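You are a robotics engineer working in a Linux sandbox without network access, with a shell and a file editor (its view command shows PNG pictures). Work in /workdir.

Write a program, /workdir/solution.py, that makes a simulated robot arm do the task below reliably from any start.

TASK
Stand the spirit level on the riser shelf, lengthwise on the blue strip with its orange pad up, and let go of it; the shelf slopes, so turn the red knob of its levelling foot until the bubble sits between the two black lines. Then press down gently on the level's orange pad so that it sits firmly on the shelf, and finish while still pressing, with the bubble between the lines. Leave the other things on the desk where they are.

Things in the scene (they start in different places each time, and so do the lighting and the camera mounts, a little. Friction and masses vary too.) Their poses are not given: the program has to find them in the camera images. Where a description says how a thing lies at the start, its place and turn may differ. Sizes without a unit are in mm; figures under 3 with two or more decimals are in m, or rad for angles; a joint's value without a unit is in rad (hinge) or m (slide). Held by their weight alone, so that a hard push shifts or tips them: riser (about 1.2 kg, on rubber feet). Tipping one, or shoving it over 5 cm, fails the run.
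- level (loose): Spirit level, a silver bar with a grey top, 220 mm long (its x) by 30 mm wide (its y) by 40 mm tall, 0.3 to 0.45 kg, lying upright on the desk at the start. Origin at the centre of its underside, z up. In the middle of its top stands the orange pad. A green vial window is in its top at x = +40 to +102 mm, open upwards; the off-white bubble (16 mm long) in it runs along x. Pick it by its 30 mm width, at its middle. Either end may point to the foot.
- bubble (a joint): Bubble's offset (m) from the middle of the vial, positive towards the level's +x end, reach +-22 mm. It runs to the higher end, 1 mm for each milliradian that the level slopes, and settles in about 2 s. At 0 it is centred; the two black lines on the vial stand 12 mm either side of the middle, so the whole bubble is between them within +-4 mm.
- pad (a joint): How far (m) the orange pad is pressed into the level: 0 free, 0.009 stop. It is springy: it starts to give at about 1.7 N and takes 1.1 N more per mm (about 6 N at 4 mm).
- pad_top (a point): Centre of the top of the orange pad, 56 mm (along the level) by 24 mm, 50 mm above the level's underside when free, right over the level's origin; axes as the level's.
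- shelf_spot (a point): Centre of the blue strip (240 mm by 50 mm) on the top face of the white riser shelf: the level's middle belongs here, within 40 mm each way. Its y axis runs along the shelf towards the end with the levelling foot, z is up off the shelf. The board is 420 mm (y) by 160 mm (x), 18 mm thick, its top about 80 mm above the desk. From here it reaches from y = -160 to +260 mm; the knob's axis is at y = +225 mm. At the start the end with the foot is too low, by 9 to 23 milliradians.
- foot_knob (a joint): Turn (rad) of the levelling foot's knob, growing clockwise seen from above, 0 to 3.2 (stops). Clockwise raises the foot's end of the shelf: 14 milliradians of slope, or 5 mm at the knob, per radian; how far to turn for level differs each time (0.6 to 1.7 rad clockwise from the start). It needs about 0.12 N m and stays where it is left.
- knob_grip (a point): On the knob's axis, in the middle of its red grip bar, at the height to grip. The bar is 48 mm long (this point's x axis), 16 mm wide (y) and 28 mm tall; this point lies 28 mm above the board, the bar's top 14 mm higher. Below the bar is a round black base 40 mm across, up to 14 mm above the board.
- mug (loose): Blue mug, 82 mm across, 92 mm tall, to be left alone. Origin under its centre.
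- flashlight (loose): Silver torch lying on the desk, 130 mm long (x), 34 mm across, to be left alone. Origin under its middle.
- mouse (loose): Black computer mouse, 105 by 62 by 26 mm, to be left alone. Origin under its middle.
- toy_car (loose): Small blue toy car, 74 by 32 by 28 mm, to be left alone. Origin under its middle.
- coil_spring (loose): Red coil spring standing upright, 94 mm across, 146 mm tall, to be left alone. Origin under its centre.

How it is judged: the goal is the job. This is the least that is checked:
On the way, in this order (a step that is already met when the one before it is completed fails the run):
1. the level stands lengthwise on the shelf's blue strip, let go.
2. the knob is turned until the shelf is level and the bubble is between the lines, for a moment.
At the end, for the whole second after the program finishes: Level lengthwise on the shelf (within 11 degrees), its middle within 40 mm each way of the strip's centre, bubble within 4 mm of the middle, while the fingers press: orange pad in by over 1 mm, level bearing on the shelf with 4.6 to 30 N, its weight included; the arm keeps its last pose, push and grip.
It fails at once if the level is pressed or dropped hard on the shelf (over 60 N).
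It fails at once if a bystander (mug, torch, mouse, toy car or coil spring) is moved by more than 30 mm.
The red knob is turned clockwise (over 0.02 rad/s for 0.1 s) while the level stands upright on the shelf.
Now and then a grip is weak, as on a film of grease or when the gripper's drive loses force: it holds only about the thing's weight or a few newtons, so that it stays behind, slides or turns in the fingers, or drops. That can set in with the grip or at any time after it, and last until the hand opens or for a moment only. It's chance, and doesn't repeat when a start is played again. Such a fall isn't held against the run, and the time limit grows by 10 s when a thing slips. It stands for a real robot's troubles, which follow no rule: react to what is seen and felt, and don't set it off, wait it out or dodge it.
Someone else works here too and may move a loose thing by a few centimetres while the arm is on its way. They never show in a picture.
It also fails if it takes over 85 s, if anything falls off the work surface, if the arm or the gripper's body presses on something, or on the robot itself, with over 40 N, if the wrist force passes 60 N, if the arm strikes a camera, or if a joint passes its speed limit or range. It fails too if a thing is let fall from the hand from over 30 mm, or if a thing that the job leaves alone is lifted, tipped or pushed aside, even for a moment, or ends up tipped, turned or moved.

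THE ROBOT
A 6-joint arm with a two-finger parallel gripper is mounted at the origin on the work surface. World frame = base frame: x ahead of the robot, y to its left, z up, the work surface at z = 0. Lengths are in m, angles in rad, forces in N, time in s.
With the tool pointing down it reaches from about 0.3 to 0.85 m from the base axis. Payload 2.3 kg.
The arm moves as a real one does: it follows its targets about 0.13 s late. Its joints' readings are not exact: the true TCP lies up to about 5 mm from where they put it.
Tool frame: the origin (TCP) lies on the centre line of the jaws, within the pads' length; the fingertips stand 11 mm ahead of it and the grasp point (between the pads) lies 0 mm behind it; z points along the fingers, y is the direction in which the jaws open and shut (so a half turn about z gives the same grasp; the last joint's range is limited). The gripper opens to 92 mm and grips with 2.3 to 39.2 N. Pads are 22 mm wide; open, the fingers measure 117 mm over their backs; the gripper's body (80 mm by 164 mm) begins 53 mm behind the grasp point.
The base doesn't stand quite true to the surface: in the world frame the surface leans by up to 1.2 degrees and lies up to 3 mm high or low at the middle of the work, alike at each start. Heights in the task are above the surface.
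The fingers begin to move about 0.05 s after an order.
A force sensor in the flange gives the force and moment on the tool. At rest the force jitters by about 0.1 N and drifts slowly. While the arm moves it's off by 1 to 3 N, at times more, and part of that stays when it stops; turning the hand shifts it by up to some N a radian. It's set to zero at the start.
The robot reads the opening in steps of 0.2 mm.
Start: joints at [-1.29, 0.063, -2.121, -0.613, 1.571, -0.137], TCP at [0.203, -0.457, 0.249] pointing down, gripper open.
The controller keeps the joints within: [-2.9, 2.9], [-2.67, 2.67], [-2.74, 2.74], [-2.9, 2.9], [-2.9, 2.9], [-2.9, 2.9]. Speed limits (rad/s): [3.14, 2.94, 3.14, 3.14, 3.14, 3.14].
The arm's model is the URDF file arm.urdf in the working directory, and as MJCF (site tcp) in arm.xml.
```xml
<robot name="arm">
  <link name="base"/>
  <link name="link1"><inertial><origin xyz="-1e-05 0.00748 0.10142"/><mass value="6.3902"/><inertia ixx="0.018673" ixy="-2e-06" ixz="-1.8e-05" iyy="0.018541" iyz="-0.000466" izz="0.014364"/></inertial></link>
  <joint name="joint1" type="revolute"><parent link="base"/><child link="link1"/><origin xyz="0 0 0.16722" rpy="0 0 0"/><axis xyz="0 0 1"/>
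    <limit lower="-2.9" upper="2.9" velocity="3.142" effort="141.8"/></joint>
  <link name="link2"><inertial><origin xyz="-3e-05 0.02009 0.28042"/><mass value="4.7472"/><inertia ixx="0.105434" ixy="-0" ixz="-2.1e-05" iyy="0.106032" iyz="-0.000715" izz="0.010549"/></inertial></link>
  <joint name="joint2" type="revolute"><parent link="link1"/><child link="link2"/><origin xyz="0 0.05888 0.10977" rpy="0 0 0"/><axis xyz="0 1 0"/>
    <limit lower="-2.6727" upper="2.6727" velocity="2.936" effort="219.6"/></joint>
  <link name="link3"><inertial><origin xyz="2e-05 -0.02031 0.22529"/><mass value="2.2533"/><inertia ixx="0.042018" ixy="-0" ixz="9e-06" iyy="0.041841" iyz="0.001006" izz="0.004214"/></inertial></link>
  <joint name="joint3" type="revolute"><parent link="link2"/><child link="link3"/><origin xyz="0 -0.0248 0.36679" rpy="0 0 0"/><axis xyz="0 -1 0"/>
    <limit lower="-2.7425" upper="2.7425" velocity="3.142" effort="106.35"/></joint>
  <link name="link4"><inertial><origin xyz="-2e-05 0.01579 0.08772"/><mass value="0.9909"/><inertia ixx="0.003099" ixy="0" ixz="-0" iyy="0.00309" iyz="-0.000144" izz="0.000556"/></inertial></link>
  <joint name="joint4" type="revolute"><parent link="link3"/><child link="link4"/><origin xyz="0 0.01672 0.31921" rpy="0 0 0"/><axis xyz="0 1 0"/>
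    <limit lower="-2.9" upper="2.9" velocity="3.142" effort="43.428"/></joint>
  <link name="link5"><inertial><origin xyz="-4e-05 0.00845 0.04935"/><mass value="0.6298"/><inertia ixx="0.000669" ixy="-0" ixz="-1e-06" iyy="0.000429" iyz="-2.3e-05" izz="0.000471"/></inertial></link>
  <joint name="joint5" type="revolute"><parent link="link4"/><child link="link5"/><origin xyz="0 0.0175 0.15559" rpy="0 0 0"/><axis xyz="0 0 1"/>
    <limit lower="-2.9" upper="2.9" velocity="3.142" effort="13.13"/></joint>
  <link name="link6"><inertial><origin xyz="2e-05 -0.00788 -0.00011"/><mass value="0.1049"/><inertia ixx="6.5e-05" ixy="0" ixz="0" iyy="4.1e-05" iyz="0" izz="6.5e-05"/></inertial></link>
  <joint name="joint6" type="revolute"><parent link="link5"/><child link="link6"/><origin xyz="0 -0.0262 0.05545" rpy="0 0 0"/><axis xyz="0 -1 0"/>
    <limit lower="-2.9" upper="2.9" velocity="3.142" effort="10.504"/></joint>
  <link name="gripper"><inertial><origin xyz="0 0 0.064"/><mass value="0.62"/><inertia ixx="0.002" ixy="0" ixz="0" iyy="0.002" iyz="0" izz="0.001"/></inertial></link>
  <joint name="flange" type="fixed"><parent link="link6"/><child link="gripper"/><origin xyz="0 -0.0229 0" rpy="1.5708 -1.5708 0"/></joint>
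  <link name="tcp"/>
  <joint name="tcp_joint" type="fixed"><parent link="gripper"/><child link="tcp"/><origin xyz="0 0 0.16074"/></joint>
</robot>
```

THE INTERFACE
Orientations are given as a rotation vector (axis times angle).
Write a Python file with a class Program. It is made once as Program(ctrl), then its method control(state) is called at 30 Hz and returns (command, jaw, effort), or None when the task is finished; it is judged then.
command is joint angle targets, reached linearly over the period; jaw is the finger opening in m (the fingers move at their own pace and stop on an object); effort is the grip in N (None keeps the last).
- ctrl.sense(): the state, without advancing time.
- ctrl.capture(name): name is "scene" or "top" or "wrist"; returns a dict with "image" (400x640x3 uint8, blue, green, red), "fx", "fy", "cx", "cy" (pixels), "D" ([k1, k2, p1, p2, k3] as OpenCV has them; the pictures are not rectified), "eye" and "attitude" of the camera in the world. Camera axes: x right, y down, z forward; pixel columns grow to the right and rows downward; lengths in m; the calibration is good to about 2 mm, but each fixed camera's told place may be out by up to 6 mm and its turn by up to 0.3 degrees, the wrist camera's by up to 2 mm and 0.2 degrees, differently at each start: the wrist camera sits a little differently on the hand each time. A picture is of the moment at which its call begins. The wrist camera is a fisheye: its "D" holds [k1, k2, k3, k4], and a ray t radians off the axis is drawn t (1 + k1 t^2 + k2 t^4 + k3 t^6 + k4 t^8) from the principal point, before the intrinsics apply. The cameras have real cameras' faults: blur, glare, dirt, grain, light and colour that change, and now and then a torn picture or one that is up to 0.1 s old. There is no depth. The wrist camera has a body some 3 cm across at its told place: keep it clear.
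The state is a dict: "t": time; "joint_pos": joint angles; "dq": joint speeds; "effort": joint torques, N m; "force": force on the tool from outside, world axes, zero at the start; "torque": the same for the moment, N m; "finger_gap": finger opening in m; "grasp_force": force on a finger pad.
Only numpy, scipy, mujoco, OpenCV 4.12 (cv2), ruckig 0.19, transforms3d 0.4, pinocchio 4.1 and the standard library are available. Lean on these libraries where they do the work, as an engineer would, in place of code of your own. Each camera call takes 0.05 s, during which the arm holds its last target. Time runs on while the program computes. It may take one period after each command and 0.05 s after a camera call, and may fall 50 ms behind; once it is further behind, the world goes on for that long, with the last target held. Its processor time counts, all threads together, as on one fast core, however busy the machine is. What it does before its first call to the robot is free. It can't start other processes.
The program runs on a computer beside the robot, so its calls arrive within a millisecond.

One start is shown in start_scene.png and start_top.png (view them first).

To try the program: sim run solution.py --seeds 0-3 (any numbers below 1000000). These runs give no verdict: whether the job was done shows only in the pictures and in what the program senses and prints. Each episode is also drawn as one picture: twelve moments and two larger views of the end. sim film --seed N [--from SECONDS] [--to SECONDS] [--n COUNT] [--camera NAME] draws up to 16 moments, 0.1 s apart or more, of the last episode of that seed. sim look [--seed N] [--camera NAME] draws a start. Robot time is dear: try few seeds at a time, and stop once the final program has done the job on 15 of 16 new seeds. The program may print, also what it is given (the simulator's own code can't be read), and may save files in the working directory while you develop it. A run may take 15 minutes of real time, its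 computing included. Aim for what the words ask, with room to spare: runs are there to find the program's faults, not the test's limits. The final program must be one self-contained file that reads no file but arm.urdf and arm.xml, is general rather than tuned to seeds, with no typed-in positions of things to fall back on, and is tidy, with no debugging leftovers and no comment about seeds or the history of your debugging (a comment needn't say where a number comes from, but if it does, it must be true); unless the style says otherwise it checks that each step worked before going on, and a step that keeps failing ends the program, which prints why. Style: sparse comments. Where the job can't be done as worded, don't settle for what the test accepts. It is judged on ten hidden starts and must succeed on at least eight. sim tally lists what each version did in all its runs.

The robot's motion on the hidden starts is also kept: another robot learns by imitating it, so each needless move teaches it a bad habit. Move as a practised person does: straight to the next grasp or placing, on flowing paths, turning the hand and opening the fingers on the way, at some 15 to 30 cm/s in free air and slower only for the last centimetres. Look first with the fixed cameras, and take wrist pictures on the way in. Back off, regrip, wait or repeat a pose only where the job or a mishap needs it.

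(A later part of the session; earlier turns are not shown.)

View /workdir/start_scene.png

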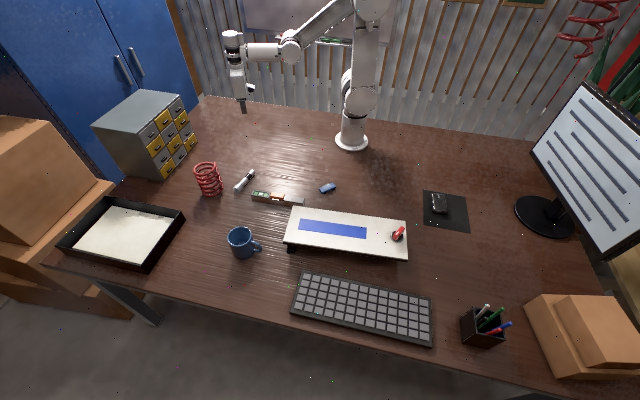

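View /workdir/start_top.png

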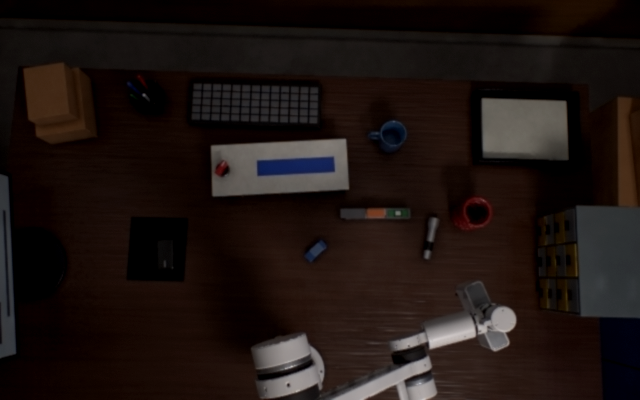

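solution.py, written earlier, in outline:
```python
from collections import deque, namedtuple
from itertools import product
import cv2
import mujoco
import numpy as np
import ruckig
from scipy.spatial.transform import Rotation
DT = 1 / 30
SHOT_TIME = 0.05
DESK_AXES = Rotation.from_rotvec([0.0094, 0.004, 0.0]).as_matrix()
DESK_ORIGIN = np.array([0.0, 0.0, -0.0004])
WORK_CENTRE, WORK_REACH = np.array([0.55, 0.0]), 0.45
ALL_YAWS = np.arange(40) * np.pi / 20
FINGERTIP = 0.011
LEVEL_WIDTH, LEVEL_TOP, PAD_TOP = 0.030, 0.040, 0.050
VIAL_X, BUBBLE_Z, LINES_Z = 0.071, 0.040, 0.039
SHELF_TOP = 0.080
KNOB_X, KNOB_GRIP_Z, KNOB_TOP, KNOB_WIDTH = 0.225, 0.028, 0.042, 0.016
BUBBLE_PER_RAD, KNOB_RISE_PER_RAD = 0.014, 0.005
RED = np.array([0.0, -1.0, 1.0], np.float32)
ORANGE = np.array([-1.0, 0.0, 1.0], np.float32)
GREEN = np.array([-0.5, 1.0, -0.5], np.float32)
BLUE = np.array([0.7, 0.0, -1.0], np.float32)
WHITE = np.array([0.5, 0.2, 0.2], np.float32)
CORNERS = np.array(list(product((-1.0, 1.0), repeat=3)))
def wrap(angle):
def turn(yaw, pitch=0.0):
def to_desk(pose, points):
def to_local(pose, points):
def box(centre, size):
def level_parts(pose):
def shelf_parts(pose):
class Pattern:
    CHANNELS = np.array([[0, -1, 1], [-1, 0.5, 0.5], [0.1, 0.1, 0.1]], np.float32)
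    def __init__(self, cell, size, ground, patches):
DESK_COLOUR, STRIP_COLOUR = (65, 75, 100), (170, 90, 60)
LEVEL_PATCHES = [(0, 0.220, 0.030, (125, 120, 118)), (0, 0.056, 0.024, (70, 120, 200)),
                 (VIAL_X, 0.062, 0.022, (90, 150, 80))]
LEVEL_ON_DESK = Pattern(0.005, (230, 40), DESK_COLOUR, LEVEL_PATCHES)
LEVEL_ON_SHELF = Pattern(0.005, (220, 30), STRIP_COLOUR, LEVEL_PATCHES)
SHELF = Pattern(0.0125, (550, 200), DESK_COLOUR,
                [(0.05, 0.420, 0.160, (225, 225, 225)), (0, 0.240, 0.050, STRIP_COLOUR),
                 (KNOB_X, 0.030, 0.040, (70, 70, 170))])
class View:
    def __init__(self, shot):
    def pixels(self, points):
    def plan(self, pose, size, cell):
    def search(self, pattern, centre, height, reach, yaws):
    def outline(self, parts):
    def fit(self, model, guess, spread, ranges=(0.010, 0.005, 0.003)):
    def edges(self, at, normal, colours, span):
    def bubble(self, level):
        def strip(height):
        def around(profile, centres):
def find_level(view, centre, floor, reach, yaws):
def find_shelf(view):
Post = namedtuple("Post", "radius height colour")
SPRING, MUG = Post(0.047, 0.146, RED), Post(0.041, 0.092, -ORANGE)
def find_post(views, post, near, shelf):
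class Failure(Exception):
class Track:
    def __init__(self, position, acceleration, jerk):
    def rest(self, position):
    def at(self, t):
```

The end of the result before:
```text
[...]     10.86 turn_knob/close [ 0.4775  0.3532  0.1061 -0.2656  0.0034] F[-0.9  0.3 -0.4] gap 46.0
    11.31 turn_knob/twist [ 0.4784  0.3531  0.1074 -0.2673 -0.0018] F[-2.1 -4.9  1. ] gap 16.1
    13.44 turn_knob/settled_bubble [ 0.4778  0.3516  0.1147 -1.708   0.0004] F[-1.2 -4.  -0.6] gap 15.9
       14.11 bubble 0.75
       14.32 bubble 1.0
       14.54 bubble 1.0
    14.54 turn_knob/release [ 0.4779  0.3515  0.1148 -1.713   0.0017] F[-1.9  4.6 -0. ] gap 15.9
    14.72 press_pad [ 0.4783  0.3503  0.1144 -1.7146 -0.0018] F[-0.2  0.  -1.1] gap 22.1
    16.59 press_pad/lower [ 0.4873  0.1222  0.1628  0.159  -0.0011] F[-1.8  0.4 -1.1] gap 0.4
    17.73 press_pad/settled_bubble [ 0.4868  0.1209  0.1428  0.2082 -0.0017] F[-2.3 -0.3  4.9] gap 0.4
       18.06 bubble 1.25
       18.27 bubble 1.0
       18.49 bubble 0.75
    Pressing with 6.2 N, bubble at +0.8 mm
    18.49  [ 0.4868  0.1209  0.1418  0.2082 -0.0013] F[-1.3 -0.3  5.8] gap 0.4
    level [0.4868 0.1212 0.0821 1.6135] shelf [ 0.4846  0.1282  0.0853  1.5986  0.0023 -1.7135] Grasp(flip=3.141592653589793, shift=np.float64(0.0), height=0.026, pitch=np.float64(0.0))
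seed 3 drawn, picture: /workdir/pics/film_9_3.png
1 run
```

View /workdir/pics/film_9_3.png

```bash
cd /workdir; cat > show.py <<'E'
import pickle,sys,glob
from solution import *
np.set_printoptions(precision=4,suppress=True,linewidth=200)
f=sys.argv[1] if len(sys.argv)>1 and sys.argv[1]!='-' else sorted(glob.glob('d/r_*'))[-1]
pics,log=pickle.load(open(f,'rb'))
t0,t1=(float(a) for a in sys.argv[2:4]) if len(sys.argv)>3 else (0,99)
ims=[]
for t,n,w,c,L,S in pics:
    if n!='wrist' or L is None or not t0<=t<=t1: continue
    v=View(c);im=cv2.resize(c['image'],None,fx=2,fy=2,interpolation=cv2.INTER_CUBIC)
    pl,ml=v.fit(level_parts,L,(.02,.02,.002,.1),(.014,.006,.003));ps,ms=v.fit(shelf_parts,S,(0.02, 0.02, 0.005, 0.1, 0.008, 0.5), (0.014, 0.006, 0.003))
    print(f'{t:.2f}',w[-22:],pl,ml.round(2),v.bubble(pl),ps,ms.round(2))
    for parts in (level_parts(pl),shelf_parts(ps)):
        o,mix=v.outline(parts)
        for p in v.pixels(mix[0]@np.vstack([c for c,_ in parts])): cv2.circle(im,tuple((p*2+1).astype(int).tolist()),1,(0,255,255),-1)
    im=im[120:620,280:1000].copy();cv2.putText(im,f'{t:.2f} {w[-25:]}',(5,20),0,.6,(255,255,255),2);ims.append(im)
ims=[ims[int(i)] for i in np.unique(np.linspace(0,len(ims)-1,12).round())];ims+=[ims[0]*0]*2
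cv2.imwrite('m.png',np.vstack([np.hstack(ims[i:i+3]) for i in range(0,len(ims)-2,3)]))
E
cat > plot.py <<'E'
import pickle,sys,glob,cv2,numpy as np
f=sys.argv[1] if len(sys.argv)>1 and sys.argv[1]!='-' else sorted(glob.glob('d/r_*'))[-1]
pics,log=pickle.load(open(f,'rb'))
t=np.array([l[0]['t'] for l in log]);H=np.array([l[2] for l in log]);F=np.array([l[0]['force'] for l in log]);S=np.array([l[3] for l in log])
t0,t1=(float(a) for a in sys.argv[2:4]) if len(sys.argv)>3 else (0,t[-1])
V=np.gradient(H[:,:3],t,axis=0);W=np.gradient(np.unwrap(H[:,3]),t)
rows=[('z',np.c_[H[:,2],S[:,2]],0,.26),('vxy,vz,w/10',np.c_[np.hypot(V[:,0],V[:,1]),V[:,2],W/10],-.25,.4),('F',F,-15,15),('gap,grasp/400',np.array([[l[0]['finger_gap'],l[0]['grasp_force']/400] for l in log]),0,.1)]
im=np.full((1000,1800,3),255,np.uint8)
X=((t-t0)/(t1-t0)*1790).astype(int)
for s in range(int(t0),int(t1)+1):
    x=int((s-t0)/(t1-t0)*1790);im[:,max(x,0)]=225;cv2.putText(im,str(s),(x,995),0,.4,(0,0,0))
for p in pics: cv2.circle(im,(int((p[0]-t0)/(t1-t0)*1790),255),3,(0,0,0),-1)
for k,(n,Y,a,b) in enumerate(rows):
    cv2.putText(im,f'{n} {a}..{b}',(5,k*250+15),0,.5,(0,0,0));im[int(k*250+245+a/(b-a)*240)]=180
    for j in range(Y.shape[1]): cv2.polylines(im,[np.c_[X,k*250+245-(Y[:,j]-a)/(b-a)*240].astype(np.int32)],False,[(0,0,220),(0,150,0),(220,0,0)][j],1,cv2.LINE_AA)
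cv2.imwrite('p.png',im)
E
python show.py; python plot.py
```

View /workdir/m.png

View /workdir/p.png

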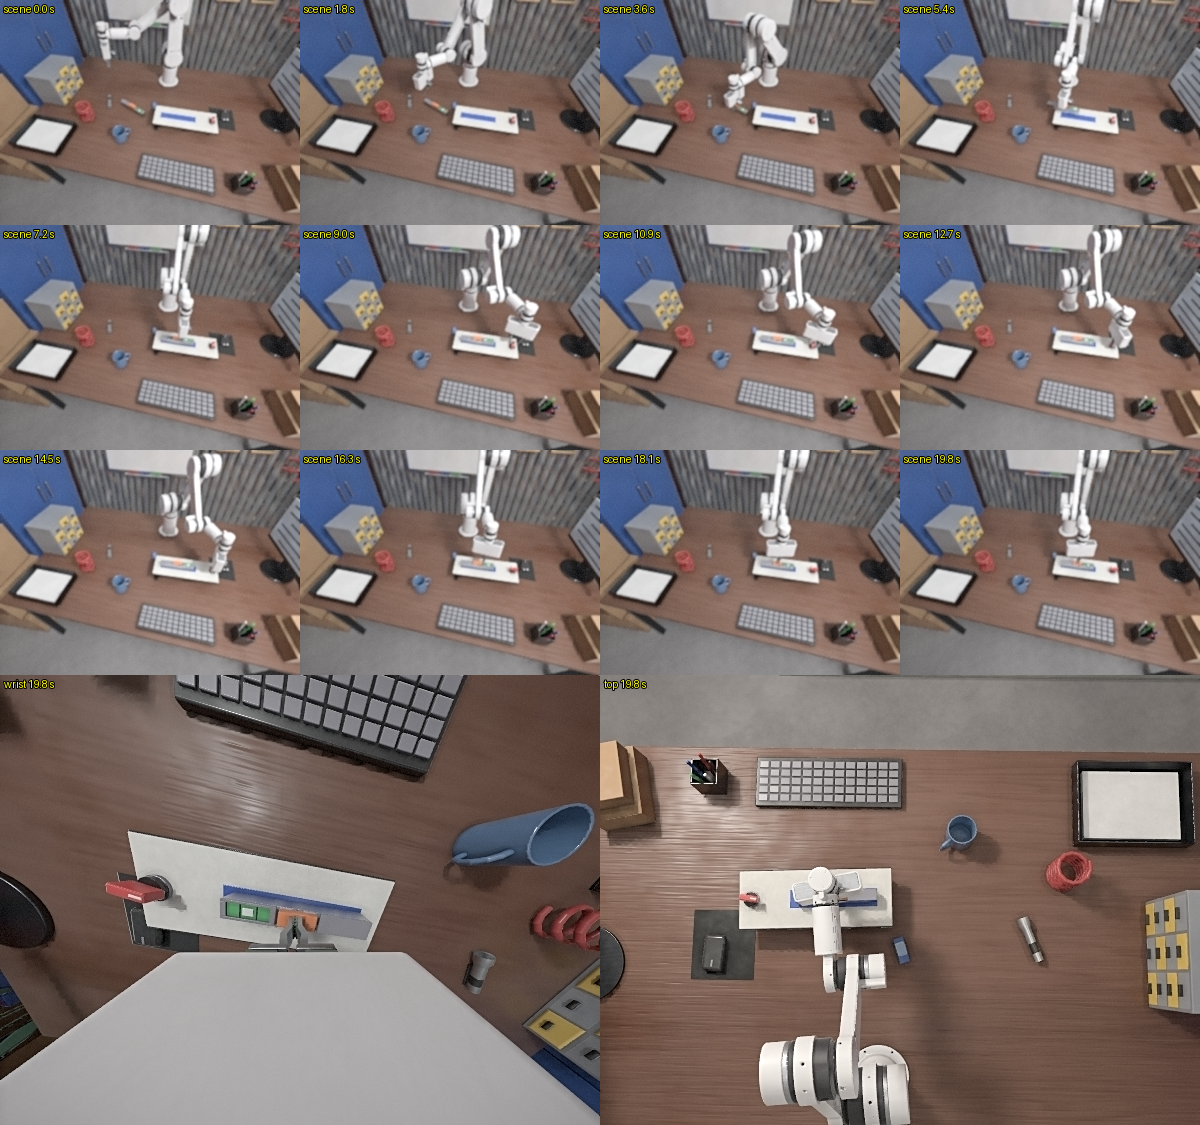

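```text
1.21 helve_level/pick_level [ 0.4189 -0.218   0.0002  1.0974] [0.42 0.08] None [ 0.4871  0.1232  0.0801  1.6064  0.0155 -0.5436] [0. 0. 0.]
1.49 helve_level/pick_level [ 0.4085 -0.2279  0.0003  0.9819] [0.1  0.06] None [ 0.4804  0.1227  0.0797  1.6331  0.0157 -0.5436] [0.   0.01 0.  ]
1.77 helve_level/pick_level [ 0.4103 -0.2489  0.0002  1.1961] [0.29 0.2 ] None [ 0.4842  0.1231  0.0801  1.6026  0.0155 -0.5436] [0.   0.01 0.  ]
2.06 helve_level/pick_level [ 0.4213 -0.2238  0.0004  1.2467] [0.13 0.24] None [ 0.4872  0.1188  0.0798  1.6123  0.0153 -0.5436] [0.   0.01 0.  ]
2.34 helve_level/pick_level [ 0.4048 -0.1937 -0.0062  1.1312] [0.7  0.52] None [ 0.4873  0.1171  0.0794  1.6054  0.0153 -0.5436] [0.03 0.   0.  ]
2.62 helve_level/pick_level [ 0.4045 -0.1953 -0.0057  1.1311] [0.7  0.56] -0.00025 [ 0.4874  0.1127  0.0787  1.597   0.0152 -0.5436] [0. 0. 0.]
2.91 helve_level/pick_level [ 0.4047 -0.1952 -0.0057  1.1341] [0.88 0.62] 0.00125 [ 0.4933  0.1192  0.08    1.6184  0.0154 -0.5436] [0. 0. 0.]
5.09 elve_level/carry_level [ 0.4126 -0.2    -0.0046  1.1197] [0.02 0.08] None [ 0.4972  0.1317  0.0756  1.6032  0.0174 -0.5436] [0.15 0.14 0.  ]
5.44 elve_level/carry_level [ 0.4001 -0.1939 -0.0046  1.1471] [0.   0.02] None [ 0.4876  0.1288  0.083   1.5997  0.0143 -0.5436] [0.21 0.28 0.  ]
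7.69 reach_knob [0.4869 0.1185 0.0761 1.6098] [0.71 0.72] -0.019000000000000003 [ 0.4861  0.1274  0.0808  1.6021  0.0153 -1.9676] [0.53 0.57 0.1 ]
7.91 reach_knob [0.4876 0.1192 0.0794 1.6143] [0.77 0.96] -0.019 [ 0.4859  0.1277  0.0813  1.6024  0.0173 -0.3935] [0.51 0.67 0.43]
8.12 reach_knob [0.4871 0.1189 0.0801 1.6094] [0.98 0.98] -0.0195 [ 0.4854  0.1279  0.0818  1.6013  0.0206 -0.3785] [0.51 0.85 0.32]
8.41 reach_knob [0.4858 0.1177 0.0786 1.6043] [0.67 0.94] -0.01975 [ 0.4849  0.1278  0.082   1.5994  0.0218 -0.3567] [0.54 0.92 0.47]
8.66 reach_knob [0.4862 0.1177 0.0787 1.6083] [0.69 0.96] -0.01975 [ 0.4853  0.1279  0.0823  1.6008  0.0216 -0.3449] [0.53 0.9  0.42]
8.88 reach_knob [0.4859 0.1178 0.079  1.6061] [0.67 0.92] -0.01975 [ 0.485   0.128   0.0824  1.6004  0.0217 -0.3258] [0.54 0.89 0.44]
9.09 reach_knob [0.4853 0.1175 0.0785 1.6027] [0.67 0.94] -0.01975 [ 0.4846  0.128   0.0823  1.5988  0.0223 -0.2883] [0.54 0.89 0.58]
9.31 reach_knob [0.4855 0.1176 0.0787 1.6036] [0.67 0.94] -0.01975 [ 0.4847  0.128   0.0822  1.5991  0.022  -0.3204] [0.53 0.89 0.59]
9.53 reach_knob [0.4853 0.1173 0.0782 1.6043] [0.69 0.96] -0.01975 [ 0.4847  0.1281  0.0823  1.5995  0.0221 -0.2596] [0.53 0.89 0.47]
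9.74 reach_knob [0.4852 0.1172 0.0782 1.6032] [0.67 0.92] -0.01975 [ 0.4845  0.1281  0.0822  1.5981  0.0223 -0.315 ] [0.53 0.89 0.58]
9.96 reach_knob [0.4855 0.1174 0.0786 1.6043] [0.67 0.96] -0.01975 [ 0.4848  0.1281  0.0824  1.5998  0.0225 -0.2579] [0.53 0.89 0.48]
10.47 turn_knob [0.4851 0.117  0.0781 1.605 ] [0.69 0.96] -0.01975 [ 0.4846  0.1282  0.0824  1.5986  0.0225 -0.2671] [0.53 0.88 0.53]
10.86 ead_bubble/read_bubble [0.4849 0.1168 0.0786 1.6061] [0.69 0.66] -0.0205 [ 0.4847  0.128   0.0825  1.5992  0.0219 -0.2746] [0.53 0.76 0.41]
14.11 ead_bubble/read_bubble [0.4877 0.1154 0.082  1.6067] [0.  0.7] 0.00075 [ 0.4857  0.1262  0.0844  1.6018  0.0015 -1.7181] [0.35 0.4  0.55]
14.32 ead_bubble/read_bubble [0.4876 0.1154 0.0821 1.6056] [0.  0.7] 0.001 [ 0.4857  0.1262  0.0843  1.6018  0.0012 -1.7198] [0.35 0.4  0.53]
14.54 ead_bubble/read_bubble [0.4876 0.1154 0.0821 1.6057] [0.  0.7] 0.001 [ 0.4857  0.1262  0.0843  1.6016  0.0013 -1.7205] [0.35 0.4  0.5 ]
16.26 press_pad [0.4867 0.1205 0.083  1.6123] [0.91 0.64] 0.00125 [ 0.4854  0.1296  0.085   1.5975  0.0011 -1.732 ] [0.38 0.75 0.68]
16.51 press_pad [0.4863 0.1208 0.083  1.608 ] [0.8  0.92] 0.00125 [ 0.4852  0.1302  0.0847  1.5992  0.0016 -1.6585] [0.4  0.89 0.71]
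18.06 ead_bubble/read_bubble [0.4868 0.1212 0.0821 1.6132] [0.5  0.94] 0.001 [ 0.4852  0.1304  0.0849  1.5986  0.0022 -1.6328] [0.38 0.79 0.62]
18.27 ead_bubble/read_bubble [0.4869 0.1212 0.0822 1.6134] [0.5  0.92] 0.001 [ 0.4852  0.1304  0.0849  1.5985  0.0022 -1.632 ] [0.38 0.79 0.62]
18.49 ead_bubble/read_bubble [0.4868 0.1212 0.0821 1.6133] [0.5  0.94] 0.00075 [ 0.4852  0.1304  0.0849  1.5986  0.0023 -1.6317] [0.38 0.79 0.62]
```

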